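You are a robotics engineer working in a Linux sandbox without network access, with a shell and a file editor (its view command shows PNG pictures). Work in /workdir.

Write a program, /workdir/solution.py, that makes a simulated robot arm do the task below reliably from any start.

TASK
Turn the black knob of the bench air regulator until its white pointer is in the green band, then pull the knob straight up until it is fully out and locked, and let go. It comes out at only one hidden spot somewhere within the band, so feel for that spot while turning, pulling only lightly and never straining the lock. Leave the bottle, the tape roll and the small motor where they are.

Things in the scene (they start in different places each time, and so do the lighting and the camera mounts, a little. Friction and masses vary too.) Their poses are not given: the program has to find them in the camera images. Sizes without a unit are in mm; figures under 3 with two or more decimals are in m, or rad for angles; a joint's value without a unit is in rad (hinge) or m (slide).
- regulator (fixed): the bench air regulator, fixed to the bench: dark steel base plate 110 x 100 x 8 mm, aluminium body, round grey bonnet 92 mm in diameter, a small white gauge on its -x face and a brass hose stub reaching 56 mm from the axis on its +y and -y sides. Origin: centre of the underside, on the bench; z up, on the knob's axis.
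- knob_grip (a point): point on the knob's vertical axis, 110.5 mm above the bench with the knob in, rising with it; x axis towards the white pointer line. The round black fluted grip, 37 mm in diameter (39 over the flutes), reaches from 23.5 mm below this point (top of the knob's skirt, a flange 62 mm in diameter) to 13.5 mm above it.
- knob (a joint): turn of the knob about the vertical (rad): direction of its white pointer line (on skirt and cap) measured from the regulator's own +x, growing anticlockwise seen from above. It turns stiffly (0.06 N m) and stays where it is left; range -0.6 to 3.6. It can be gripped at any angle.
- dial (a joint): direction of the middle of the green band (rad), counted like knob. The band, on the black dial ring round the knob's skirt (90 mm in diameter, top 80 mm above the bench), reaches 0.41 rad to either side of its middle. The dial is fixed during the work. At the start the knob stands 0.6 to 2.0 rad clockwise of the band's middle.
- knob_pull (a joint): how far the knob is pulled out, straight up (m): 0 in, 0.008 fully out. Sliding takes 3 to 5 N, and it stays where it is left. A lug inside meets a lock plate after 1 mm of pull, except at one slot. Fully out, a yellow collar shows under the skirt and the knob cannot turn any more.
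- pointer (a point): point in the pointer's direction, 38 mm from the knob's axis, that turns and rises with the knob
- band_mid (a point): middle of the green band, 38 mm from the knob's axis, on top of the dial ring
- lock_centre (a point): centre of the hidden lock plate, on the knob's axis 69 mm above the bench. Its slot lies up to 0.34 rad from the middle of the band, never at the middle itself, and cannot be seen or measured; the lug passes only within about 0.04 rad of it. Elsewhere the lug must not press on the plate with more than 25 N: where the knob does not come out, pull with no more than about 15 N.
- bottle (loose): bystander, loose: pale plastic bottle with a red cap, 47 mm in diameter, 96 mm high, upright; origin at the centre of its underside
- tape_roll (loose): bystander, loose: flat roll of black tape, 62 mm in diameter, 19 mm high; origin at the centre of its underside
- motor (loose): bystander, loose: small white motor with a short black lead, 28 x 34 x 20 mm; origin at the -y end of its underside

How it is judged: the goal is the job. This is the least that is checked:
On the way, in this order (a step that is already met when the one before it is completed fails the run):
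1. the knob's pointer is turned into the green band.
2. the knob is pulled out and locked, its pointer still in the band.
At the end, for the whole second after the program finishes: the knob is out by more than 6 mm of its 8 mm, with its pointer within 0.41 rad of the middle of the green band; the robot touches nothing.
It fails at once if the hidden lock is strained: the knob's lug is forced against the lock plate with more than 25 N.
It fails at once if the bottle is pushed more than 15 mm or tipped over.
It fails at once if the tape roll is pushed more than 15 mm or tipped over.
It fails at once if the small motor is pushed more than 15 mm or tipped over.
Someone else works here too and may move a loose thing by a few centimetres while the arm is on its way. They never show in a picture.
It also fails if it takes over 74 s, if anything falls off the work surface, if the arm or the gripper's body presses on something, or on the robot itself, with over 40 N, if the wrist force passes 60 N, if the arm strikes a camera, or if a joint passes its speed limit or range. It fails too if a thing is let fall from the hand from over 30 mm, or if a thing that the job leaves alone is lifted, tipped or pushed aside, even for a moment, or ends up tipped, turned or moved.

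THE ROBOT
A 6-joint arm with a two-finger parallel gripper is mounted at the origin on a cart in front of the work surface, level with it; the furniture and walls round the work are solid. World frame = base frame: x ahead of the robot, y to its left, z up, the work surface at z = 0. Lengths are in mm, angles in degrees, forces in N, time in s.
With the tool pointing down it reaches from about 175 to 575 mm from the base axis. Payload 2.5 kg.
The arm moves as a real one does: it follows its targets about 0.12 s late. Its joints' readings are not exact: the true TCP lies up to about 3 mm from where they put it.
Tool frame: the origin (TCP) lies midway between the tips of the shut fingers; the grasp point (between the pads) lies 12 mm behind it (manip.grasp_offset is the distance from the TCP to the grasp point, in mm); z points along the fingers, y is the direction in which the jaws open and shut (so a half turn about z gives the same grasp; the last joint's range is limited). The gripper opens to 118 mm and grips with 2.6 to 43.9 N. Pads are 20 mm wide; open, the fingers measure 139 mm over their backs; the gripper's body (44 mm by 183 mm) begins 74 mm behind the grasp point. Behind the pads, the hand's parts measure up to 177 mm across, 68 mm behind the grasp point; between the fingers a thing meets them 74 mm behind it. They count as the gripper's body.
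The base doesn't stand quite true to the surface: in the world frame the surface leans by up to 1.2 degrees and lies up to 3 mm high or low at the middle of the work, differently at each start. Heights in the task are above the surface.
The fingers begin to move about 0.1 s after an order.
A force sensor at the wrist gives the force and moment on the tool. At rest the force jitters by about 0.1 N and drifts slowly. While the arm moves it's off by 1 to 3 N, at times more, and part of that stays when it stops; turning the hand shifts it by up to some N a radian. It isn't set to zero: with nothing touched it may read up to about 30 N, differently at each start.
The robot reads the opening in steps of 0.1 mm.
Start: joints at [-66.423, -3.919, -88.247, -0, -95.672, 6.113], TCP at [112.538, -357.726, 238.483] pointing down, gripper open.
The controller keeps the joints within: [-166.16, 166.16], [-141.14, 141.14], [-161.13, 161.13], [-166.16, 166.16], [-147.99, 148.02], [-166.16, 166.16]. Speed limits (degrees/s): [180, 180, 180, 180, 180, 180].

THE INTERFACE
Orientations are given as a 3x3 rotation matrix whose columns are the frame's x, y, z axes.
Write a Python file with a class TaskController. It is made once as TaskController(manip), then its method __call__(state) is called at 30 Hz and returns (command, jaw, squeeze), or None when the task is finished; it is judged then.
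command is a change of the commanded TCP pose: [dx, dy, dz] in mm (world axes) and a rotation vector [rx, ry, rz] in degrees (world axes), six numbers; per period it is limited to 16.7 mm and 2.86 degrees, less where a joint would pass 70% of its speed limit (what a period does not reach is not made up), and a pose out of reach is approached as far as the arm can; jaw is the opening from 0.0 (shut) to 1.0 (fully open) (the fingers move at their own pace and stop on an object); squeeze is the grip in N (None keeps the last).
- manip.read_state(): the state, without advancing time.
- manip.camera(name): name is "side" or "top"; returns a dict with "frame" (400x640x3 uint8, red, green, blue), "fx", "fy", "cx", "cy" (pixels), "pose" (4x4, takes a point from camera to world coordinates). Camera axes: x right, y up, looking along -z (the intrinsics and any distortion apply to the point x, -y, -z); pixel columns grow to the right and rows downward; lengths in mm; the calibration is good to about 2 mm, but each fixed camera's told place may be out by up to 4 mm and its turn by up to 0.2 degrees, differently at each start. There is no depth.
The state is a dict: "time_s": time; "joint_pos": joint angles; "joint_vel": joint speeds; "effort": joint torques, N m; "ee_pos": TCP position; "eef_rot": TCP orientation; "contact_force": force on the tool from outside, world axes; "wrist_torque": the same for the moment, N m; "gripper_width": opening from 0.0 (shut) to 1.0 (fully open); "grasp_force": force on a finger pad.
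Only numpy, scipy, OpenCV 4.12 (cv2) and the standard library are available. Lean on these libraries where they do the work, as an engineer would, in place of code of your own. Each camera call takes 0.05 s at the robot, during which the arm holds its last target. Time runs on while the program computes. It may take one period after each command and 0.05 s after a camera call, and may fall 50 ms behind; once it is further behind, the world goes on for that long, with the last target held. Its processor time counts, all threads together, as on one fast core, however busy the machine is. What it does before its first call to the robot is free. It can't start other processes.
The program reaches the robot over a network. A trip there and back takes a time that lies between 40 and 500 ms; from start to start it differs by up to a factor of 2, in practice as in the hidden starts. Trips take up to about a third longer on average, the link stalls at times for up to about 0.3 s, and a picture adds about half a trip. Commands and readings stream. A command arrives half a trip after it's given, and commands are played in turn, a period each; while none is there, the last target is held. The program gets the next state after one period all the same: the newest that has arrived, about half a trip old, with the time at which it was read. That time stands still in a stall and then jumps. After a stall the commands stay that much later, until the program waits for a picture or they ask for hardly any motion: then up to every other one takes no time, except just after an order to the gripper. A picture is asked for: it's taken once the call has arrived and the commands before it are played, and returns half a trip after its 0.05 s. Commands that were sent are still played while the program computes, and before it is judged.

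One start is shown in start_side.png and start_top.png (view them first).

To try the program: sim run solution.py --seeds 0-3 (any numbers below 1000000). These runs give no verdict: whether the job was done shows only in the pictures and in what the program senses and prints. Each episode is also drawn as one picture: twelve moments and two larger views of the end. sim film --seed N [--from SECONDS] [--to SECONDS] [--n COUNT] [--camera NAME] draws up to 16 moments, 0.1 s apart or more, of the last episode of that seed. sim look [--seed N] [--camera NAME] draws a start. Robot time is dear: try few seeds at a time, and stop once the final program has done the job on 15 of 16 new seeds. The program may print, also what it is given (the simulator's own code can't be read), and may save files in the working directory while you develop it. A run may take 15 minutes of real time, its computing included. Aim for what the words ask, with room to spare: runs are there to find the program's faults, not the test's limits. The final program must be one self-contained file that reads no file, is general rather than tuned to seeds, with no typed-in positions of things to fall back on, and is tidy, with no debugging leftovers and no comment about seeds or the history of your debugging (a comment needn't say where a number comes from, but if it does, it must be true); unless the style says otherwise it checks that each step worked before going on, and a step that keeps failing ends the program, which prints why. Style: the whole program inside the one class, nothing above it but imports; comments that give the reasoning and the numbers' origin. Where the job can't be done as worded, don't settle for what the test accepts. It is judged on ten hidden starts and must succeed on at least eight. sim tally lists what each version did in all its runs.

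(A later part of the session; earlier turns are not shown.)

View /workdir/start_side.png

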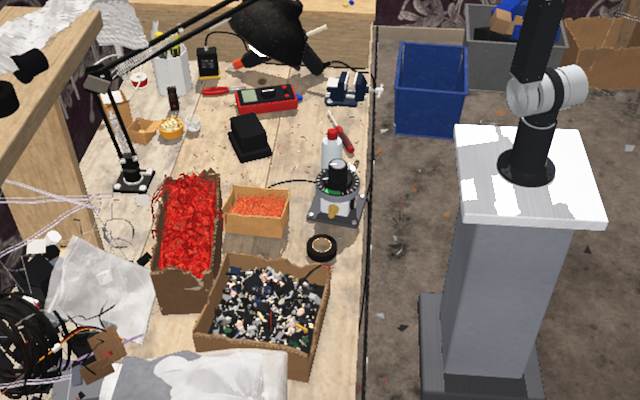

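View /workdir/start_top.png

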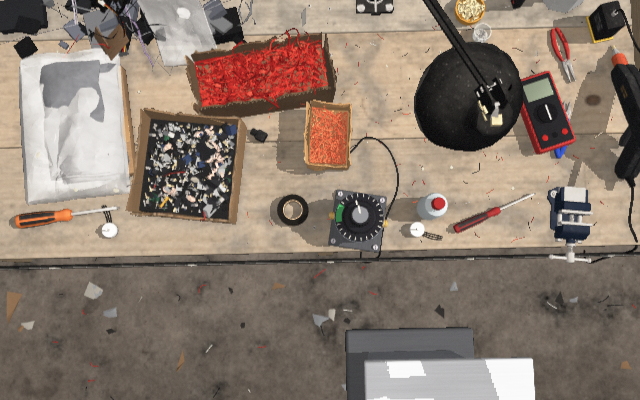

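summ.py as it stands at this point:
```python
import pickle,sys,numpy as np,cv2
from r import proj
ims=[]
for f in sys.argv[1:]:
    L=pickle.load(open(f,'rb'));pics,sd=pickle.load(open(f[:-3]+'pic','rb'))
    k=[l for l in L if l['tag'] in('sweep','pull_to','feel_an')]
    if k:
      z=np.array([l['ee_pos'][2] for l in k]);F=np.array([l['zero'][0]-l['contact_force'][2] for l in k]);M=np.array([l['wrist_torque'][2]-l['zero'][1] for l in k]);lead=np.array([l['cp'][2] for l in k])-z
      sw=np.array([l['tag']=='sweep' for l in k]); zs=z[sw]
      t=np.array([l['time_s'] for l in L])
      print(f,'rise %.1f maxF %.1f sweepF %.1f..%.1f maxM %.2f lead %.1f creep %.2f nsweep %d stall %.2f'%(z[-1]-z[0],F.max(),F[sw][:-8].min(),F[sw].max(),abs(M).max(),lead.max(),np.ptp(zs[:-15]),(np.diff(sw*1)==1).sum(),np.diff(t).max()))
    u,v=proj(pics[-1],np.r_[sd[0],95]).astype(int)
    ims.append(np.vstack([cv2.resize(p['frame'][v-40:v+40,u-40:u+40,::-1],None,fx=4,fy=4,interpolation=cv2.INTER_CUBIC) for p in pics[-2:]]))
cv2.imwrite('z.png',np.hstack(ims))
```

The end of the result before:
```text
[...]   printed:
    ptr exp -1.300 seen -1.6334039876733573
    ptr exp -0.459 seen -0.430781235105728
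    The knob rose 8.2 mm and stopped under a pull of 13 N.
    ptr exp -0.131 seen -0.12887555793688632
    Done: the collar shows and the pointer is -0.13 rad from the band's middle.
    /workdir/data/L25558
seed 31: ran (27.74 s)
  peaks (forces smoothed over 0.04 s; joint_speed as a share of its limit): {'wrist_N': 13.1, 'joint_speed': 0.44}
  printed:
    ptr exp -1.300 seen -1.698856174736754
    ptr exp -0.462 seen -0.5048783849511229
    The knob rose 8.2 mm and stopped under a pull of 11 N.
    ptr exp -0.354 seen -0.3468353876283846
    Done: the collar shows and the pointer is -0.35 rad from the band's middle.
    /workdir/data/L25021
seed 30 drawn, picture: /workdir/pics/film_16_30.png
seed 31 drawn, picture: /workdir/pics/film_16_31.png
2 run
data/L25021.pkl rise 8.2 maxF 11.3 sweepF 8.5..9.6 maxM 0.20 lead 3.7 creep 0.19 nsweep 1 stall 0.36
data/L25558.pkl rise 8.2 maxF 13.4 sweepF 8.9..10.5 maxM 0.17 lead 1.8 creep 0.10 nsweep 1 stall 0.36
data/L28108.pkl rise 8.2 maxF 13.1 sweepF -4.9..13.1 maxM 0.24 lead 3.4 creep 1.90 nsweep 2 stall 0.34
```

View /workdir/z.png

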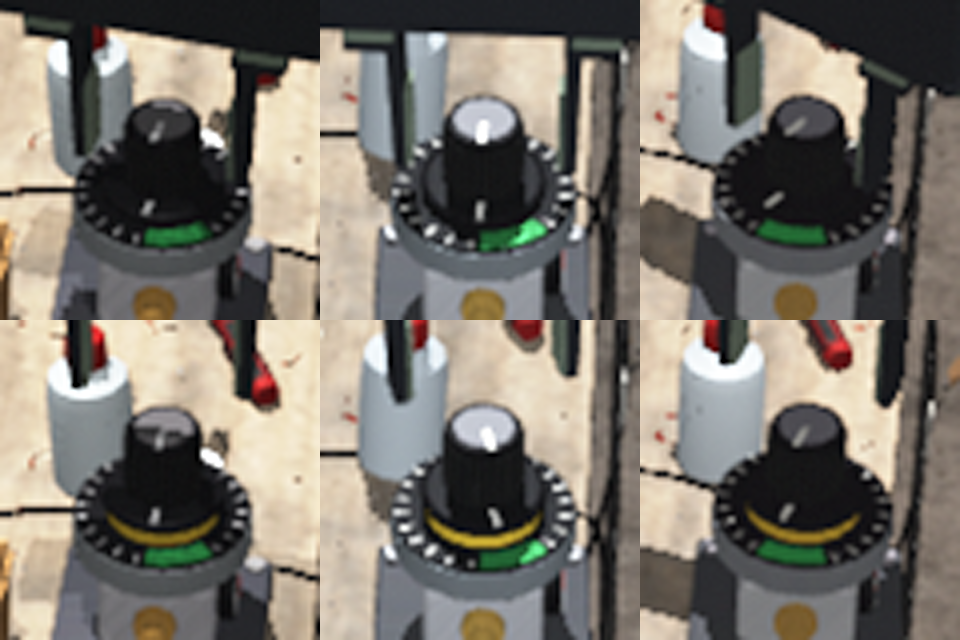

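```bash
cd /workdir; sed -n 1,260p solution.py; sim run solution.py --seeds 100-105
```

```text
from collections import deque
from contextlib import suppress

import cv2
import numpy as np
from scipy.optimize import least_squares
from scipy.spatial.transform import Rotation


class TaskController:
    """Turns the regulator's knob into the green band and pulls it out at the slot.

    1. The cameras give the knob's axis, its pointer and the band.
    2. Two grasps at right angles centre the hand on the knob by touch.
    3. The knob is turned to just short of the band, then swept slowly through
       it under a light pull, until it hops up into the slot.
    4. It is pulled to its stop and let go; the side camera confirms the result.

    The steps are generators that yield one command per period and raise
    RuntimeError when they keep failing. Units are mm, rad, N and s; directions
    are counted anticlockwise from the world's x axis.
    """

    PERIOD = 1 / 30
    DEADLINE = 67.0      # of the 74 s allowed, leaving time to let go and back off

    # The regulator, from the task's description; heights are with the knob in.
    DIAL_Z, SKIRT_Z, GRIP_Z, CAP_Z = 80.0, 87.0, 110.5, 124.0
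    BAND_R, BAND_HALF = 38.0, 0.41
    KNOB_WIDTH = 37.0
    FREE_PULL, FULL_PULL = 1.0, 8.0
    SLOT_HALF = 0.04
    # Radii of its markings, read off the camera pictures.
    CAP_R, TICK_R, COLLAR_R = 15.0, 40.0, 29.0
    POINTER_RADII = (23.0, 29.0)
    PLAN_STEP = 0.5      # mm per pixel of a plan view, about 4 times finer than the cameras

    FULL_OPENING = 118.0
    OPENING = 70.0       # 15 mm clear of the flutes on each side, yet well short of the bottle
    SQUEEZE = 20.0       # the pads carry about 15 N of pull and turn together without slipping
    FREE_TURN_RATE = 0.9  # rad/s on average; its peak stays under the 2.86 degrees a period
    HOVER = 60.0         # above the grasp; the fingertips are then 35 mm over the cap

    # The slot opens 0.38 rad from the band's middle at most; the rest covers camera error.
    SWEEP_HALF = 0.46
    SWEEP_RATE = 0.08    # rad/s: the 0.08 rad slot takes a second to pass
    # The turn ordered never leads the turn read by more than this. Whatever the
    # network's delay, the lug then stops short of the slot's far wall.
    TURN_LEAD = 0.05
    # Between the 5 N that sliding may take and the 15 N allowed, with room for sensor error.
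    FEEL_PULL, FIRM_PULL = 10.0, 12.5
    # The arm gives about 2 N per mm that its target leads it; capping the lead
    # bounds the pull even if the force sensor's zero is wrong.
    PULL_LEAD = 9.0

    def __init__(self, manip):
        self.manip = manip
        self.state = None
        self.target = None       # commanded TCP position
        self.yaw = None          # commanded direction of the tool's x axis, not wrapped
        self.opening = self.FULL_OPENING
        self.grasp = None        # TCP position for holding the knob while it is in
        self.at_knob = False
        self.zero = None         # Fz and Mz with nothing touched
        self.band = None         # direction of the band's middle
        self.side_dial = None    # the dial's centre and band as the side camera sees them
        self.script = self.run()

    def __call__(self, state):
        self.state = state
        command = next(self.script, None)
        if command is None:
            return None
        return command, self.opening / self.FULL_OPENING, self.SQUEEZE

    # ---------------------------------------------------------------- the job

    def run(self):
        self.target, self.yaw = self.position, self.direction(self.state["eef_rot"])
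        try:
            pointer = yield from self.survey()
            yield from self.approach(pointer)
            pointer = yield from self.extract(pointer)
            self.confirm(pointer)
        except RuntimeError as reason:
            print(f"Stopped: {reason}.")
            with suppress(RuntimeError):
                yield from self.back_off()

    def survey(self):
        """Finds the knob and the band. Returns the pointer's angle from the band's middle."""
        for _ in range(4):
            top, side = self.manip.camera("top"), self.manip.camera("side")
            found = self.find_regulator(top, side)
            if found is not None:
                axis, self.band, pointer, self.side_dial = found
                self.grasp = np.array([*axis, self.GRIP_Z - self.manip.grasp_offset])
                return pointer
            yield from self.hold(0.3)
        raise RuntimeError("the cameras do not show the regulator's dial and pointer")

    def approach(self, pointer):
        """Brings the hand down round the knob, centred on it, jaws either side of the pointer."""
        # The last joint is at mid-range when the tool's x axis points away from
        # the base. Of the two equal grasps, take the one that is nearer to that
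        # halfway through the turn.
        bearing = np.arctan2(self.grasp[1], self.grasp[0])
        halfway = self.band + (pointer + self.SWEEP_HALF) / 2
        yaw = self.band + pointer + np.pi * np.round((bearing - halfway) / np.pi)

        # Swinging round the base at the start's radius and height passes over the
        # things on the bench and stays away from the lamp behind them.
        self.opening = self.OPENING
        yield from self.swing(bearing, yaw + np.pi / 2)
        yield from self.move(self.grasp + [0, 0, self.HOVER], self.yaw)
        yield from self.settle(0.6)
        # The arm is still sagging when it is first read. At rest in the air it
        # stands on its target, so the target can be taken from the readings now.
        self.target, self.yaw = self.position, self.read_yaw
        yield from self.descend()

        # A grasp centres the hand only along the jaws, so the first is made crosswise.
        yield from self.grip()
        yield from self.release()
        yield from self.move(self.grasp, yaw, turn_rate=self.FREE_TURN_RATE)
        yield from self.settle()

    def extract(self, pointer):
        """Turns the knob to the band, pulls it out at the slot and lets go. Returns the pointer's angle."""
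        pointer = yield from self.turn_to_band(pointer)
        yield from self.tare()
        yield from self.grip()
        band_yaw, gripped = self.read_yaw - pointer, self.position[2]
        yield from self.feel_and_pull(band_yaw)
        pointer = self.read_yaw - band_yaw
        print(f"The knob rose {self.position[2] - gripped:.1f} mm and stopped under a pull of {self.pull:.0f} N.")
        yield from self.back_off()
        return pointer

    def confirm(self, pointer):
        """Checks in the side camera that the knob has stayed out, with its pointer in the band."""
        side = self.manip.camera("side")
        if not self.collar_shows(side):
            raise RuntimeError("the knob was felt to come out, but its yellow collar does not show")
        seen = self.pointer_angle(side, *self.side_dial, pointer, 0.5, self.FULL_PULL)
        pointer = pointer if seen is None else seen
        if abs(pointer) > self.BAND_HALF:
            raise RuntimeError("the knob is out, but its pointer seems to be outside the band")
        print(f"Done: the collar shows and the pointer is {pointer:+.2f} rad from the band's middle.")

    def turn_to_band(self, pointer):
        """Turns the pointer to where the sweep starts and lets go. Returns the pointer's angle."""
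        for _ in range(3):
            yield from self.grip()
            before = self.read_yaw
            yield from self.move(self.grasp, self.yaw - self.SWEEP_HALF - pointer)
            yield from self.settle()
            pointer += self.read_yaw - before
            yield from self.release()
            # Should the hand's shadow hide the pointer, the wrist's angle stands.
            seen = self.pointer_angle(self.manip.camera("side"), *self.side_dial, pointer, 0.6)
            pointer = pointer if seen is None else seen
            if -0.15 < pointer + self.SWEEP_HALF < 0.06:
                return pointer
        raise RuntimeError("the knob does not turn with the hand")

    def feel_and_pull(self, band_yaw):
        """Sweeps the band under a light pull, both ways if need be, and pulls out at the slot."""
        gripped = self.position[2]
        yield from self.pull_to_stop(self.FEEL_PULL)
        # Normally the lug now rests on the plate. Should it have been under the
        # slot already, the knob has come up by more than its free pull.
        if self.position[2] - gripped > 3 * self.FREE_PULL:
            yield from self.pull_out(gripped + self.FREE_PULL)
            return
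        on_plate = self.position[2]
        for sense, pull in ((1, self.FEEL_PULL), (-1, self.FIRM_PULL), (1, self.FIRM_PULL)):
            end = band_yaw + sense * self.SWEEP_HALF
            while (slot_yaw := (yield from self.sweep(end, sense, pull))) is not None:
                yield from self.move(self.target, slot_yaw)
                if (yield from self.pull_out(on_plate)):
                    return
        raise RuntimeError("no slot was felt anywhere in the band")

    def sweep(self, end, sense, pull):
        """Turns towards the yaw `end` while pulling. Returns the yaw of the slot's middle, or None."""
        heights = deque(maxlen=round(1.0 / self.PERIOD))
        while sense * (end - self.read_yaw) > 0.02:
            self.check_time()
            heights.append(self.position[2])
            # On the plate the height holds to a few tenths of a mm; at the slot's
            # near edge it hops by about 2 mm, and the turn has run on a little.
            if heights[-1] - min(heights) > 0.7:
                return self.read_yaw + sense * 0.8 * self.SLOT_HALF
            # Dragging the lug over the plate takes about 0.2 N m; twice that is the slot's far wall.
            if -sense * self.torque > 0.4:
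                return self.read_yaw - sense * self.SLOT_HALF
            room = min(self.TURN_LEAD - sense * (self.yaw - self.read_yaw), sense * (end - self.yaw))
            turn = np.clip(room, 0, self.SWEEP_RATE * self.PERIOD)
            yield self.pull_step(pull, self.yaw + sense * turn)
        return None

    def pull_out(self, on_plate):
        """Pulls the knob to its stop. Returns False if the lug is still under the plate."""
        for _ in range(3):
            yield from self.pull_to_stop(self.FIRM_PULL)
            rise = self.position[2] - on_plate
            if rise > self.FULL_PULL - self.FREE_PULL - 0.7:     # allowing for the readings' error
                return True
            if rise < 2.0:
                return False
            # Stuck halfway, the lug is binding on a wall of the slot: give way to the torque.
            yield from self.move(self.target, self.yaw + np.sign(self.torque) * self.SLOT_HALF / 2)
            yield from self.hold(0.5)
        raise RuntimeError("the knob rose into its slot but not all the way out")

    def pull_to_stop(self, pull):
        """Pulls until the knob stands still under nearly the full force `pull`."""
        recent = deque(maxlen=round(0.5 / self.PERIOD))
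        start = self.time
        while self.time - start < 9.0:
            self.check_time()
            if not recent or self.time > recent[-1][0]:      # a stalled link repeats its reading
                recent.append((self.time, self.position[2], self.pull))
            _, heights, pulls = np.transpose(recent)
            # With the lead used up, anything clearly over the 5 N of sliding has to do.
            capped = self.target[2] - self.position[2] > self.PULL_LEAD - 0.2
            enough = 7.0 if capped else pull - 2.5
            if len(recent) == recent.maxlen and np.ptp(heights) < 0.15 and pulls.min() > enough:
                return
            yield self.pull_step(pull, self.yaw)
        raise RuntimeError("no steady pull builds up; the fingers may be slipping")

    def pull_step(self, pull, yaw):
        """One period of force control, slow enough to be stable with 1 s of delay."""
        speed = np.clip(0.35 * (pull - self.pull), -5.0, 2.5)
        height = min(self.target[2] + speed * self.PERIOD, self.position[2] + self.PULL_LEAD)
        return self.step([*self.target[:2], height], yaw)

    def descend(self):
        """Lowers the open hand round the knob, and gives up if a finger lands on something."""
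        self.at_knob = True
        yield from self.tare()
        for command in self.move(self.grasp, self.yaw, speed=40.0):
            if -self.pull > 10.0:
                raise RuntimeError("a finger met something on the way down")
            yield command
        yield from self.settle()

    def grip(self):
        """Shuts the jaws on the knob, and moves the target to where the knob draws the hand."""
        self.opening = 0.0
        yield from self.wait_for(lambda: self.state["grasp_force"] > self.SQUEEZE / 2,
                                 "the fingers do not shut on anything")
        across = np.array([-np.sin(self.yaw), np.cos(self.yaw), 0.0])
        for _ in range(3):
            yield from self.hold(0.3)
            if self.width < self.KNOB_WIDTH - 6:
                raise RuntimeError("the fingers missed the knob")
            # If only one pad has reached the knob, half the spare opening is still to go.
seed 100: ran (29.63 s)
  peaks (forces smoothed over 0.04 s; joint_speed as a share of its limit): {'wrist_N': 16.64, 'joint_speed': 0.44}
  printed:
    The knob rose 8.2 mm and stopped under a pull of 14 N.
    Done: the collar shows and the pointer is -0.22 rad from the band's middle.
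seed 101: ran (31.09 s)
  peaks (forces smoothed over 0.04 s; joint_speed as a share of its limit): {'wrist_N': 18.62, 'joint_speed': 0.44}
  printed:
    The knob rose 8.3 mm and stopped under a pull of 18 N.
    Done: the collar shows and the pointer is -0.12 rad from the band's middle.
seed 102: ran (28.2 s)
  peaks (forces smoothed over 0.04 s; joint_speed as a share of its limit): {'wrist_N': 12.37, 'joint_speed': 0.44}
  printed:
    The knob rose 8.2 mm and stopped under a pull of 11 N.
    Done: the collar shows and the pointer is -0.26 rad from the band's middle.
seed 103: ran (28.54 s)
  peaks (forces smoothed over 0.04 s; joint_speed as a share of its limit): {'wrist_N': 13.78, 'joint_speed': 0.44}
  printed:
    The knob rose 8.2 mm and stopped under a pull of 14 N.
    Done: the collar shows and the pointer is -0.33 rad from the band's middle.
seed 104: ran (30.21 s)
  peaks (forces smoothed over 0.04 s; joint_speed as a share of its limit): {'wrist_N': 14.81, 'joint_speed': 0.44}
  printed:
    The knob rose 8.2 mm and stopped under a pull of 11 N.
    Done: the collar shows and the pointer is -0.18 rad from the band's middle.
seed 105: ran (27.33 s)
  peaks (forces smoothed over 0.04 s; joint_speed as a share of its limit): {'wrist_N': 13.73, 'joint_speed': 0.42}
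  printed:
    The knob rose 8.2 mm and stopped under a pull of 11 N.
    Done: the collar shows and the pointer is -0.30 rad from the band's middle.
seed 100 drawn, picture: /workdir/pics/film_22_100.png
seed 101 drawn, picture: /workdir/pics/film_22_101.png
seed 102 drawn, picture: /workdir/pics/film_22_102.png
seed 103 drawn, picture: /workdir/pics/film_22_103.png
seed 104 drawn, picture: /workdir/pics/film_22_104.png
seed 105 drawn, picture: /workdir/pics/film_22_105.png
6 run
```

```bash
cd /workdir; rm data/L*; sim run dev.py --seeds 100-101 | grep -v ptr; python3 summ.py data/L*.pkl; cat > tab.py <<'E'
import pickle,numpy as np,sys
np.set_printoptions(precision=2,suppress=True,linewidth=200)
L=pickle.load(open(sys.argv[1],'rb'));k=[i for i,l in enumerate(L) if l['tag'] in('pull_to','sweep')];a=L[k[0]-25]
for i in range(k[0]-24,k[-1]+10,4):
    l=L[i];print(l['tag'],'%.2f'%l['time_s'],'z%.2f'%l['ee_pos'][2],l['cp']-l['ee_pos'],l['contact_force']-a['contact_force'],l['effort'],np.degrees(l['eef_rot'][:2,2]))
E
for f in data/L*.pkl; do python3 tab.py $f; echo; done
```

```text
seed 100: ran (29.63 s)
  peaks (forces smoothed over 0.04 s; joint_speed as a share of its limit): {'wrist_N': 16.64, 'joint_speed': 0.44}
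  printed:
    The knob rose 8.2 mm and stopped under a pull of 14 N.
    Done: the collar shows and the pointer is -0.22 rad from the band's middle.
    /workdir/data/L29239
seed 101: ran (31.09 s)
  peaks (forces smoothed over 0.04 s; joint_speed as a share of its limit): {'wrist_N': 18.62, 'joint_speed': 0.44}
  printed:
    The knob rose 8.3 mm and stopped under a pull of 18 N.
    Done: the collar shows and the pointer is -0.12 rad from the band's middle.
    /workdir/data/L26250
seed 100 drawn, picture: /workdir/pics/film_24_100.png
seed 101 drawn, picture: /workdir/pics/film_24_101.png
2 run
data/L26250.pkl rise 8.3 maxF 16.9 sweepF 3.6..16.4 maxM 0.23 lead 2.2 creep 0.34 nsweep 1 stall 0.47
data/L29239.pkl rise 8.2 maxF 17.2 sweepF 3.2..17.1 maxM 0.25 lead 1.9 creep 0.36 nsweep 1 stall 0.42
grip 16.90 z98.78 [0.14 0.63 0.22] [ 0.07 -0.04 -0.08] [  0.65 -18.75  10.82  -0.14   0.39   0.07] [-0.03 -0.05]
grip 17.03 z98.77 [0.16 0.62 0.23] [-0.03 -0.12  0.04] [  0.82 -18.96  10.89  -0.07   0.47   0.06] [-0.03 -0.05]
grip 17.17 z99.07 [ 0.09  0.53 -0.07] [-0.17 -0.06 -0.01] [  1.   -17.96  11.01   0.05   0.5    0.06] [ 0.   -0.03]
grip 17.30 z99.15 [ 0.24  0.47 -0.15] [-0.63  0.02 -0.27] [  1.23 -18.05  11.11   0.11   0.63   0.09] [-0.01 -0.04]
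grip 17.43 z99.14 [ 0.23  0.5  -0.14] [-0.59  0.32  0.12] [  1.39 -18.07  11.17   0.12   0.63   0.03] [-0.01 -0.03]
grip 17.57 z99.14 [ 0.23  0.5  -0.14] [-0.79  0.27  0.29] [  1.54 -18.07  11.28   0.13   0.65   0.11] [-0.01 -0.03]
pull_to 17.70 z99.14 [ 0.2   0.52 -0.05] [-0.51  0.28  0.33] [  1.68 -18.07  11.39   0.13   0.6    0.11] [-0.01 -0.03]
pull_to 17.83 z99.14 [0.2  0.51 0.28] [-0.68  0.15  0.08] [  1.68 -18.14  11.3    0.14   0.66   0.07] [-0.01 -0.03]
pull_to 17.97 z99.14 [0.2  0.52 0.61] [-0.82  0.29  0.43] [  1.7  -18.34  11.51   0.17   0.54   0.11] [-0.01 -0.03]
pull_to 18.10 z99.14 [0.2  0.52 0.95] [-0.79  0.07  0.22] [  1.91 -18.45  12.05   0.21   0.29   0.07] [-0.01 -0.03]
pull_to 18.23 z99.16 [0.21 0.49 1.26] [-0.5  -0.31 -1.4 ] [  1.76 -18.77  12.18   0.31  -0.08   0.12] [-0.02 -0.04]
pull_to 18.37 z99.17 [0.2  0.48 1.58] [-0.4  -0.47 -2.3 ] [  1.91 -19.34  12.67   0.41  -0.58   0.08] [-0.03 -0.05]
pull_to 18.50 z99.20 [0.21 0.48 1.86] [-0.12 -0.47 -3.95] [  1.92 -20.17  13.15   0.45  -0.63   0.06] [-0.04 -0.06]
pull_to 18.63 z99.56 [0.21 0.48 1.77] [ 0.21 -0.89 -4.1 ] [  2.05 -20.69  13.31   0.63  -0.61   0.06] [-0.05 -0.06]
pull_to 18.77 z100.27 [0.22 0.43 1.34] [ 0.18 -0.93 -4.38] [  2.12 -20.82  13.57   0.52  -0.64   0.06] [-0.04 -0.04]
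pull_to 18.90 z100.33 [0.21 0.4  1.49] [ 0.34 -0.94 -5.74] [  2.25 -21.5   13.95   0.6   -0.64   0.09] [-0.04 -0.04]
pull_to 19.03 z100.42 [0.21 0.38 1.55] [ 0.87 -0.77 -7.15] [  2.35 -22.39  14.38   0.64  -0.9    0.03] [-0.05 -0.04]
pull_to 19.17 z100.52 [0.21 0.36 1.53] [ 1.36 -0.51 -8.94] [  2.5  -23.13  14.78   0.73  -1.1    0.03] [-0.05 -0.04]
pull_to 19.30 z100.61 [0.22 0.32 1.44] [  2.01  -0.4  -10.26] [  2.56 -24.05  15.14   0.55  -1.39   0.02] [-0.06 -0.03]
pull_to 19.43 z100.70 [0.22 0.3  1.29] [  2.72  -0.04 -11.79] [  2.77 -24.76  15.5    0.5   -1.63  -0.06] [-0.06 -0.02]
pull_to 19.57 z100.79 [0.22 0.26 1.08] [  3.63  -0.19 -13.04] [  2.57 -25.38  15.79   0.53  -1.85  -0.01] [-0.06 -0.03]
pull_to 19.70 z100.85 [0.23 0.23 0.83] [  3.56  -0.16 -14.32] [  2.71 -25.94  16.04   0.47  -1.98  -0.1 ] [-0.05 -0.03]
pull_to 19.83 z100.90 [0.23 0.22 0.56] [  4.21   0.06 -15.03] [  2.75 -26.39  16.27   0.47  -2.06  -0.11] [-0.05 -0.03]
pull_to 19.97 z100.94 [0.23 0.21 0.27] [  4.59  -0.13 -15.56] [  2.79 -26.69  16.34   0.49  -2.09  -0.12] [-0.04 -0.02]
sweep 20.10 z100.96 [ 0.23  0.2  -0.02] [  4.57   0.17 -15.99] [  2.86 -26.85  16.38   0.48  -2.06  -0.16] [-0.04 -0.02]
sweep 20.23 z100.97 [ 0.23  0.19 -0.31] [  4.52  -0.16 -15.99] [  2.88 -26.88  16.13   0.48  -1.82  -0.17] [-0.03 -0.02]
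sweep 20.37 z100.97 [ 0.23  0.21 -0.6 ] [  4.5   -0.16 -16.15] [  2.92 -26.97  15.71   0.51  -1.49  -0.29] [-0.03 -0.02]
sweep 20.50 z101.00 [ 0.22  0.22 -0.91] [  4.81   0.15 -16.17] [  3.01 -26.82  15.13   0.47  -0.96  -0.34] [-0.03 -0.02]
sweep 20.63 z101.04 [ 0.21  0.21 -1.23] [  4.61   0.39 -15.62] [  3.   -26.49  14.28   0.46  -0.29  -0.34] [-0.03 -0.02]
sweep 20.77 z101.03 [ 0.17  0.17 -1.45] [  3.22  -0.78 -14.66] [  3.11 -26.04  13.27   0.47  -0.09  -0.3 ] [-0.02 -0.01]
sweep 20.90 z101.02 [ 0.14  0.15 -1.63] [  1.71  -1.29 -13.54] [  3.16 -25.46  12.11   0.45   0.28  -0.32] [-0.01 -0.  ]
sweep 21.03 z101.01 [ 0.1   0.13 -1.77] [  0.61  -2.38 -12.78] [  3.27 -24.6   11.     0.46   0.64  -0.28] [0.   0.01]
sweep 21.17 z101.01 [ 0.1   0.13 -1.91] [  0.69  -1.95 -12.95] [  3.32 -23.81   9.7    0.42   0.64  -0.29] [0.   0.01]
sweep 21.30 z100.99 [ 0.11  0.13 -1.99] [  0.78  -2.07 -11.22] [  3.35 -22.86   9.27   0.46   0.6   -0.28] [0.02 0.01]
sweep 21.43 z100.96 [ 0.12  0.12 -1.97] [ 0.95 -2.28 -9.69] [  3.18 -21.63   8.71   0.47   0.61  -0.31] [0.04 0.  ]
sweep 21.57 z100.94 [ 0.1   0.11 -1.85] [ 0.06 -2.57 -7.24] [  3.2  -20.31   8.21   0.54   0.92  -0.31] [0.06 0.01]
sweep 21.70 z100.83 [ 0.1   0.13 -1.57] [-0.35 -2.71 -5.81] [  3.14 -18.81   7.95   0.6    1.25  -0.27] [0.07 0.01]
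sweep 21.83 z100.75 [ 0.1   0.15 -1.25] [-0.88 -2.83 -4.61] [  3.1  -17.32   7.82   0.67   1.41  -0.29] [0.08 0.01]
sweep 21.97 z100.71 [ 0.09  0.16 -0.93] [-1.15 -3.03 -3.97] [  3.05 -15.9    7.69   0.85   1.57  -0.23] [0.09 0.01]
sweep 22.10 z100.70 [ 0.08  0.16 -0.64] [-1.1  -3.17 -3.62] [  3.07 -14.55   7.85   0.92   1.59  -0.28] [0.09 0.01]
sweep 22.23 z100.70 [ 0.08  0.16 -0.35] [-1.26 -2.93 -3.92] [  2.96 -13.41   8.16   0.86   1.48  -0.29] [0.09 0.01]
sweep 22.37 z100.70 [ 0.08  0.17 -0.07] [-1.1  -3.23 -3.98] [  2.93 -12.37   8.64   0.8    1.3   -0.27] [0.09 0.01]
sweep 22.50 z100.70 [0.08 0.17 0.21] [-1.17 -3.   -3.78] [  2.93 -11.36   9.38   0.8    0.94  -0.2 ] [0.09 0.01]
sweep 22.63 z100.70 [0.08 0.17 0.49] [-1.03 -3.47 -3.93] [  2.9  -10.61  10.26   0.8    0.43  -0.27] [0.09 0.01]
sweep 22.77 z100.70 [0.09 0.18 0.77] [-0.45 -3.19 -4.52] [ 2.87 -9.92 11.26  0.84 -0.03 -0.26] [0.09 0.01]
sweep 22.90 z100.71 [0.11 0.21 1.  ] [ 0.71 -2.68 -5.03] [ 2.83 -9.44 12.51  0.8  -0.37 -0.24] [ 0.08 -0.  ]
sweep 23.03 z100.71 [0.13 0.23 1.22] [ 1.62 -1.86 -5.23] [ 2.79 -9.73 13.88  0.82 -0.65 -0.33] [ 0.07 -0.01]
sweep 23.17 z100.73 [0.12 0.24 1.4 ] [ 1.27 -2.29 -6.6 ] [  2.7  -10.03  14.15   0.81  -0.62  -0.29] [ 0.04 -0.03]
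sweep 23.30 z100.75 [0.12 0.23 1.51] [ 1.34 -2.27 -7.85] [  2.66 -10.57  14.76   0.79  -0.64  -0.27] [ 0.02 -0.03]
sweep 23.43 z100.76 [0.11 0.23 1.56] [ 1.7  -2.37 -8.92] [  2.68 -11.17  15.29   0.77  -0.65  -0.22] [ 0.01 -0.04]
sweep 23.57 z100.83 [0.11 0.21 1.51] [  1.68  -2.34 -10.2 ] [  2.66 -11.99  15.85   0.78  -0.63  -0.31] [-0.   -0.03]
sweep 23.70 z100.95 [0.11 0.18 1.35] [  2.35  -2.52 -10.78] [  2.66 -12.85  16.15   0.77  -0.73  -0.26] [-0.02 -0.03]
sweep 23.83 z101.09 [0.11 0.17 1.14] [  2.28  -2.23 -12.02] [  2.61 -13.78  16.33   0.79  -0.89  -0.35] [-0.03 -0.03]
sweep 23.97 z101.24 [0.11 0.15 0.89] [  2.74  -2.36 -12.22] [  2.74 -14.76  16.36   0.8   -1.    -0.3 ] [-0.03 -0.04]
sweep 24.10 z101.39 [0.1  0.16 0.63] [  2.52  -2.17 -11.85] [  2.7  -15.66  16.26   0.88  -1.    -0.36] [-0.04 -0.04]
feel_an 24.23 z104.16 [ 0.16  0.4  -2.13] [ 1.17 -1.67 -1.93] [  2.68 -16.    12.47   0.77   0.02  -0.11] [-0.07 -0.13]
pull_to 24.37 z104.15 [ 0.14  0.4  -1.79] [ 0.46 -2.26 -2.34] [  2.58 -16.02  10.56   0.85   0.9   -0.17] [-0.06 -0.13]
pull_to 24.50 z104.13 [ 0.1   0.35 -1.44] [-1.23 -3.33 -0.82] [  2.54 -16.06   8.62   0.85   1.75  -0.17] [-0.05 -0.11]
pull_to 24.63 z104.12 [ 0.07  0.3  -1.09] [-2.46 -4.22  0.31] [  2.41 -16.3    7.04   0.89   2.3   -0.15] [-0.04 -0.09]
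pull_to 24.77 z104.12 [ 0.06  0.29 -0.76] [-2.64 -4.26  0.28] [  2.45 -16.61   7.23   0.98   2.18  -0.17] [-0.04 -0.08]
pull_to 24.90 z104.12 [ 0.06  0.29 -0.42] [-2.39 -4.14  0.61] [  2.47 -16.87   7.65   0.91   1.81  -0.16] [-0.04 -0.08]
pull_to 25.03 z104.12 [ 0.06  0.29 -0.09] [-2.58 -4.15  0.7 ] [  2.43 -17.12   8.05   0.95   1.52  -0.16] [-0.04 -0.08]
pull_to 25.17 z104.12 [0.06 0.29 0.24] [-2.68 -4.32  0.47] [  2.42 -17.41   8.5    0.93   1.17  -0.09] [-0.04 -0.08]
pull_to 25.30 z104.12 [0.06 0.29 0.58] [-2.73 -4.41  0.55] [  2.45 -17.67   8.95   0.95   0.84  -0.14] [-0.04 -0.08]
pull_to 25.43 z104.12 [0.06 0.29 0.91] [-2.57 -4.36  0.51] [  2.44 -17.89   9.4    0.96   0.57  -0.18] [-0.04 -0.08]
pull_to 25.57 z104.12 [0.07 0.3  1.24] [-1.98 -4.16  0.06] [  2.4  -18.3    9.79   0.96   0.45  -0.13] [-0.04 -0.09]
pull_to 25.70 z104.13 [0.09 0.31 1.56] [-1.46 -3.83 -0.61] [  2.36 -18.91  10.06   1.2    0.33  -0.11] [-0.04 -0.09]
pull_to 25.83 z104.16 [0.12 0.31 1.87] [-0.33 -3.77 -2.55] [  2.39 -19.91  10.59   1.12   0.03  -0.14] [-0.04 -0.07]
pull_to 25.97 z104.20 [0.14 0.34 2.16] [ 0.77 -3.33 -4.38] [  2.4  -20.78  11.5    1.31  -0.27  -0.11] [-0.04 -0.07]
pull_to 26.10 z104.78 [0.18 0.33 1.91] [ 1.91 -3.09 -4.3 ] [  2.45 -20.53  12.56   1.28  -0.51  -0.1 ] [-0.02 -0.05]
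pull_to 26.23 z105.27 [0.21 0.34 1.76] [ 2.17 -2.97 -4.22] [  2.46 -20.44  13.78   1.39  -0.61  -0.07] [ 0.   -0.03]
pull_to 26.37 z106.05 [0.22 0.31 1.31] [ 2.32 -3.39 -4.24] [  2.47 -20.45  13.34   1.34  -0.52  -0.03] [-0.01 -0.02]
pull_to 26.50 z106.67 [0.23 0.31 1.02] [ 2.33 -3.38 -4.28] [  2.6  -20.46  13.36   1.39  -0.59  -0.  ] [-0.01 -0.03]
pull_to 26.63 z107.14 [0.24 0.3  0.88] [ 2.08 -3.35 -4.17] [  2.6  -20.46  13.4    1.45  -0.56  -0.03] [-0.02 -0.03]
pull_to 26.77 z107.21 [0.24 0.31 1.15] [ 2.62 -3.12 -5.49] [  2.68 -20.88  13.74   1.5   -0.65   0.  ] [-0.02 -0.03]
pull_to 26.90 z107.23 [0.24 0.28 1.44] [ 2.42 -3.59 -6.15] [  2.74 -21.44  14.16   1.32  -0.64   0.03] [-0.03 -0.02]
pull_to 27.03 z107.25 [0.24 0.28 1.69] [ 2.87 -3.58 -7.45] [  2.84 -22.19  14.68   1.4   -0.62   0.07] [-0.04 -0.03]
pull_to 27.17 z107.27 [0.24 0.27 1.87] [ 2.64 -3.65 -8.56] [  2.99 -23.23  15.15   1.41  -0.65   0.05] [-0.05 -0.03]
pull_to 27.30 z107.29 [0.23 0.27 2.  ] [ 2.67 -3.9  -9.8 ] [  3.06 -24.39  15.74   1.37  -0.63   0.08] [-0.06 -0.03]
pull_to 27.43 z107.33 [0.24 0.27 2.02] [  2.79  -3.69 -11.8 ] [  3.15 -24.9   16.61   1.35  -0.66   0.02] [-0.06 -0.02]
pull_to 27.57 z107.37 [0.25 0.28 1.95] [  3.78  -3.75 -14.  ] [  3.31 -26.1   17.17   1.32  -0.99   0.05] [-0.07 -0.03]
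pull_to 27.70 z107.41 [0.27 0.29 1.76] [  4.58  -3.38 -16.13] [  3.4  -27.18  17.73   1.24  -1.32   0.04] [-0.08 -0.03]
release 27.83 z107.45 [0.29 0.31 1.63] [  5.07  -3.23 -18.16] [  3.55 -28.23  18.26   1.22  -1.58   0.05] [-0.09 -0.03]
release 27.97 z107.47 [0.3  0.31 1.61] [  5.64  -2.82 -19.49] [  3.67 -28.77  18.47   1.14  -1.67   0.04] [-0.09 -0.03]

grip 16.45 z98.79 [-0.07  0.16  0.21] [0.04 0.02 0.14] [  0.94 -13.93  11.72  -0.22   0.59   0.08] [-0.01 -0.01]
grip 16.58 z98.79 [-0.07  0.18  0.21] [-0.11  0.17  0.15] [  1.08 -14.1   11.66  -0.18   0.62   0.01] [-0.01 -0.01]
grip 16.72 z98.79 [-0.07  0.19  0.21] [ 0.02 -0.02  0.02] [  1.19 -14.32  11.7   -0.19   0.6    0.04] [-0.01 -0.01]
grip 16.85 z98.78 [-0.08  0.18  0.22] [ 0.24  0.03 -0.06] [  1.36 -14.55  11.7   -0.15   0.6    0.1 ] [-0.01 -0.01]
grip 16.98 z98.78 [-0.08  0.18  0.22] [-0.03  0.12  0.09] [  1.42 -14.72  11.77  -0.08   0.64   0.1 ] [-0.01 -0.01]
grip 17.12 z98.78 [-0.06  0.18  0.22] [0.11 0.21 0.11] [  1.55 -14.95  11.73  -0.11   0.61   0.09] [-0.01 -0.01]
pull_to 17.25 z98.78 [0.03 0.16 0.3 ] [ 0.18 -0.03  0.15] [  1.69 -15.14  11.75  -0.1    0.64   0.1 ] [-0.01 -0.01]
pull_to 17.38 z98.78 [0.04 0.16 0.64] [0.04 0.02 0.21] [  1.64 -15.02  12.    -0.09   0.57   0.11] [-0.01 -0.01]
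pull_to 17.52 z98.79 [0.03 0.15 0.96] [-0.12 -0.05 -1.  ] [  1.72 -15.29  12.    -0.06   0.37   0.11] [-0.01 -0.01]
pull_to 17.65 z98.80 [0.03 0.15 1.28] [-0.02 -0.05 -1.69] [  1.77 -15.87  12.35  -0.02  -0.07   0.1 ] [-0.02 -0.02]
pull_to 17.78 z98.82 [0.03 0.15 1.6 ] [ 0.28 -0.1  -2.61] [  1.89 -16.6   12.82  -0.04  -0.61   0.1 ] [-0.03 -0.02]
pull_to 17.92 z98.84 [0.03 0.15 1.89] [ 0.31  0.07 -3.86] [  1.95 -17.67  13.22  -0.02  -0.6    0.09] [-0.04 -0.02]
pull_to 18.05 z99.20 [0.02 0.15 1.81] [ 0.24  0.1  -3.72] [  1.55 -18.89  13.31   0.01  -0.6    0.12] [-0.05 -0.03]
pull_to 18.18 z99.58 [0.01 0.15 1.7 ] [ 0.06 -0.15 -4.03] [  1.6  -20.24  13.31  -0.02  -0.65   0.14] [-0.06 -0.04]
pull_to 18.32 z99.84 [0.01 0.14 1.72] [ 0.24 -0.41 -4.29] [  1.59 -21.1   13.39  -0.03  -0.64   0.11] [-0.07 -0.04]
pull_to 18.45 z99.94 [0.   0.1  1.84] [-0.11 -0.15 -5.82] [  1.58 -21.87  14.08  -0.03  -0.69   0.07] [-0.05 -0.03]
pull_to 18.58 z100.01 [-0.    0.07  1.93] [ 0.28 -0.43 -6.72] [  1.54 -22.6   15.04  -0.03  -0.61   0.11] [-0.03 -0.01]
pull_to 18.72 z100.14 [-0.    0.03  1.88] [ 0.79  0.11 -9.1 ] [  1.53 -23.82  15.22  -0.06  -0.88   0.13] [-0.04 -0.01]
pull_to 18.85 z100.26 [0.   0.   1.76] [  1.81   0.49 -10.9 ] [  1.52 -24.81  15.66  -0.1   -1.19   0.07] [-0.05 -0.01]
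pull_to 18.98 z100.36 [ 0.01 -0.02  1.56] [  2.5    1.25 -12.83] [  1.58 -25.76  15.99  -0.2   -1.51   0.09] [-0.05 -0.01]
pull_to 19.12 z100.46 [ 0.02 -0.04  1.29] [  3.02   1.47 -14.33] [  1.6  -26.62  16.36  -0.27  -1.78   0.07] [-0.05 -0.01]
pull_to 19.25 z100.53 [ 0.03 -0.06  0.96] [  3.91   1.65 -15.75] [  1.56 -27.25  16.63  -0.34  -2.07   0.09] [-0.04 -0.  ]
pull_to 19.38 z100.59 [ 0.03 -0.07  0.61] [  4.38   1.67 -16.87] [  1.56 -27.8   16.81  -0.37  -2.24   0.09] [-0.04  0.  ]
pull_to 19.52 z100.61 [ 0.03 -0.08  0.26] [  4.03   1.96 -17.01] [  1.57 -27.98  16.66  -0.44  -2.16   0.08] [-0.03  0.  ]
sweep 19.65 z100.61 [ 0.03 -0.08 -0.07] [  4.53   1.81 -17.03] [  1.56 -27.73  16.25  -0.46  -1.82   0.1 ] [-0.03  0.  ]
sweep 19.78 z100.61 [ 0.03 -0.08 -0.4 ] [  4.6    2.05 -17.09] [  1.58 -27.43  15.84  -0.44  -1.57   0.03] [-0.03  0.  ]
sweep 19.92 z100.61 [ 0.03 -0.08 -0.72] [  4.29   1.93 -16.81] [  1.58 -27.13  15.4   -0.46  -1.25  -0.07] [-0.03  0.  ]
sweep 20.05 z100.61 [ 0.01 -0.07 -1.04] [  4.34   2.53 -16.67] [  1.53 -26.9   15.01  -0.41  -0.87  -0.28] [-0.04  0.02]
sweep 20.18 z100.68 [-0.   -0.08 -1.41] [  3.67   2.44 -16.56] [  1.63 -26.64  14.29  -0.47  -0.57  -0.38] [-0.03  0.02]
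sweep 20.32 z100.68 [-0.04 -0.11 -1.68] [  2.14   1.13 -15.5 ] [  1.69 -26.25  12.9   -0.62  -0.13  -0.32] [-0.02  0.03]
sweep 20.45 z100.67 [-0.07 -0.14 -1.9 ] [  0.8    0.75 -14.41] [  1.8  -25.76  11.39  -0.8    0.28  -0.3 ] [-0.01  0.04]
sweep 20.58 z100.66 [-0.09 -0.16 -2.06] [ -0.26   0.25 -13.35] [  1.94 -25.07   9.88  -0.89   0.67  -0.29] [-0.    0.04]
sweep 20.72 z100.63 [-0.08 -0.15 -2.13] [ -0.24   0.16 -10.94] [  1.52 -24.17   9.35  -1.06   0.63  -0.35] [0.01 0.05]
sweep 20.85 z100.61 [-0.07 -0.15 -2.1 ] [ 0.12 -0.29 -9.23] [  1.54 -23.04   8.66  -1.17   0.63  -0.27] [0.03 0.05]
sweep 20.98 z100.58 [-0.07 -0.14 -1.99] [-0.19  0.19 -7.67] [  1.6  -21.74   8.02  -1.28   0.66  -0.3 ] [0.05 0.05]
sweep 21.12 z100.47 [-0.06 -0.11 -1.71] [-0.65 -0.03 -6.01] [  1.56 -20.34   7.72  -1.34   0.82  -0.24] [0.06 0.06]
sweep 21.25 z100.38 [-0.07 -0.09 -1.39] [-1.32 -0.48 -4.79] [  1.58 -18.92   7.47  -1.34   1.01  -0.24] [0.07 0.06]
sweep 21.38 z100.33 [-0.07 -0.08 -1.07] [-1.46 -0.43 -3.81] [  1.56 -17.59   7.38  -1.39   1.14  -0.3 ] [0.08 0.06]
sweep 21.52 z100.32 [-0.07 -0.08 -0.78] [-1.79 -0.18 -4.15] [  1.55 -16.28   7.36  -1.46   1.22  -0.24] [0.08 0.06]
sweep 21.65 z100.32 [-0.07 -0.07 -0.49] [-1.68 -0.72 -3.87] [  1.54 -15.13   7.52  -1.55   1.14  -0.31] [0.08 0.06]
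sweep 21.78 z100.32 [-0.07 -0.07 -0.19] [-1.55 -0.34 -3.45] [  1.57 -14.08   7.98  -1.61   0.86  -0.28] [0.08 0.06]
sweep 21.92 z100.32 [-0.07 -0.06  0.1 ] [-1.74 -0.33 -3.54] [  1.53 -13.13   8.5   -1.65   0.5   -0.3 ] [0.08 0.06]
sweep 22.05 z100.32 [-0.07 -0.06  0.41] [-1.65 -0.55 -3.42] [  1.52 -12.39   9.3   -1.67  -0.02  -0.27] [0.08 0.06]
sweep 22.18 z100.33 [-0.06 -0.03  0.7 ] [-1.08 -0.14 -4.25] [  1.57 -11.73  10.28  -1.75  -0.37  -0.27] [0.07 0.06]
sweep 22.32 z100.34 [-0.04  0.    0.93] [-0.32  0.18 -4.81] [  1.46 -11.3   11.46  -1.58  -0.68  -0.24] [0.07 0.03]
sweep 22.45 z100.35 [-0.04  0.02  1.17] [-0.05  0.01 -4.9 ] [  1.47 -10.97  12.82  -1.52  -0.61  -0.23] [0.07 0.03]
sweep 22.58 z100.36 [-0.03  0.07  1.4 ] [-0.27  0.13 -4.95] [  1.48 -10.7   13.76  -1.48  -0.63  -0.17] [0.07 0.02]
feel_an 22.72 z101.26 [-0.05  0.13  0.64] [-0.69 -0.11 -4.08] [  1.57 -10.53  13.42  -1.46  -0.53  -0.15] [0.04 0.01]
pull_to 22.85 z101.72 [-0.06  0.13  0.36] [-0.47  0.29 -3.74] [  1.63 -10.43  13.4   -1.36  -0.56  -0.14] [0.03 0.  ]
pull_to 22.98 z101.91 [-0.07  0.13  0.49] [-0.11  0.12 -4.36] [  1.7  -10.27  13.42  -1.3   -0.54  -0.16] [ 0.02 -0.  ]
pull_to 23.12 z102.10 [-0.08  0.13  0.64] [-0.78  0.19 -3.77] [  1.78 -10.32  13.43  -1.29  -0.55  -0.21] [ 0.02 -0.01]
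pull_to 23.25 z102.35 [-0.08  0.12  0.72] [-0.5   0.07 -4.2 ] [  1.81 -10.55  13.38  -1.2   -0.56  -0.15] [ 0.01 -0.01]
pull_to 23.38 z102.59 [-0.08  0.13  0.81] [-0.29  0.18 -3.96] [  1.85 -10.96  13.35  -1.15  -0.57  -0.13] [ 0.   -0.02]
pull_to 23.52 z102.83 [-0.09  0.13  0.9 ] [-0.66  0.13 -4.09] [  1.94 -11.48  13.31  -1.09  -0.62  -0.15] [-0.   -0.02]
pull_to 23.65 z103.05 [-0.09  0.12  1.02] [-0.35  0.14 -4.24] [  1.55 -12.12  13.32  -1.02  -0.7   -0.16] [-0.01 -0.03]
pull_to 23.78 z103.26 [-0.09  0.12  1.14] [-0.23 -0.13 -3.9 ] [  1.6  -12.89  13.34  -0.98  -0.63  -0.11] [-0.01 -0.03]
pull_to 23.92 z103.48 [-0.1   0.12  1.26] [-0.19  0.01 -4.31] [  1.55 -13.8   13.32  -0.89  -0.61  -0.13] [-0.02 -0.03]
pull_to 24.05 z103.70 [-0.1   0.12  1.37] [-0.06  0.37 -4.11] [  1.59 -14.89  13.32  -0.85  -0.65  -0.11] [-0.03 -0.04]
pull_to 24.18 z103.93 [-0.11  0.12  1.48] [-0.39 -0.06 -4.15] [  1.59 -16.07  13.31  -0.81  -0.61  -0.11] [-0.03 -0.04]
pull_to 24.32 z104.15 [-0.11  0.12  1.59] [-0.57  0.   -3.9 ] [  1.54 -17.34  13.32  -0.78  -0.67  -0.11] [-0.04 -0.05]
pull_to 24.45 z104.38 [-0.12  0.12  1.69] [-0.55 -0.03 -4.14] [  1.57 -18.9   13.35  -0.59  -0.66  -0.08] [-0.05 -0.05]
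pull_to 24.58 z104.58 [-0.12  0.12  1.83] [-0.6  -0.05 -4.33] [  1.5  -20.4   13.33  -0.57  -0.66  -0.11] [-0.05 -0.05]
pull_to 24.72 z104.95 [-0.12  0.12  1.79] [-0.02  0.06 -4.34] [  1.51 -20.98  13.31  -0.5   -0.76  -0.09] [-0.05 -0.05]
pull_to 24.85 z105.84 [-0.12  0.12  1.23] [-0.17  0.09 -4.52] [  1.6  -20.78  13.23  -0.42  -0.68  -0.14] [-0.01 -0.03]
pull_to 24.98 z106.45 [-0.12  0.12  0.95] [ 0.01  0.34 -4.03] [  1.59 -20.79  13.23  -0.37  -0.71  -0.1 ] [ 0.01 -0.02]
pull_to 25.12 z106.84 [-0.12  0.12  0.9 ] [ 0.16 -0.01 -4.37] [  1.63 -20.98  13.32  -0.3   -0.82  -0.07] [ 0.01 -0.02]
pull_to 25.25 z106.86 [-0.11  0.12  1.21] [ 0.61  0.33 -5.59] [  1.67 -21.53  13.54  -0.22  -0.99  -0.09] [ 0.01 -0.02]
pull_to 25.38 z106.88 [-0.1   0.13  1.46] [ 1.06  0.93 -7.25] [  1.71 -22.24  13.86  -0.15  -1.22  -0.06] [-0.01 -0.03]
pull_to 25.52 z106.91 [-0.09  0.14  1.64] [ 1.97  0.7  -8.72] [  1.74 -23.32  14.26  -0.09  -1.54  -0.04] [-0.02 -0.04]
pull_to 25.65 z106.94 [-0.08  0.16  1.73] [  2.75   1.33 -10.51] [  1.76 -24.5   14.56   0.    -1.88  -0.08] [-0.03 -0.04]
pull_to 25.78 z106.98 [-0.06  0.17  1.73] [  3.72   1.61 -12.85] [  1.91 -25.25  15.18   0.06  -2.18  -0.05] [-0.04 -0.05]
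pull_to 25.92 z107.01 [-0.04  0.18  1.64] [  4.21   1.81 -14.05] [  1.9  -26.13  15.46   0.07  -2.48  -0.05] [-0.04 -0.05]
pull_to 26.05 z107.01 [-0.04  0.18  1.57] [  4.23   2.04 -14.06] [  1.9  -26.1   15.51   0.09  -2.42  -0.07] [-0.04 -0.05]
release 26.18 z107.01 [-0.04  0.18  1.55] [  4.29   1.77 -14.23] [  1.93 -26.01  15.45   0.13  -2.38  -0.08] [-0.04 -0.05]
release 26.32 z107.01 [-0.04  0.18  1.55] [  4.46   2.11 -14.17] [  1.88 -26.02  15.35   0.15  -2.37  -0.11] [-0.04 -0.05]
```

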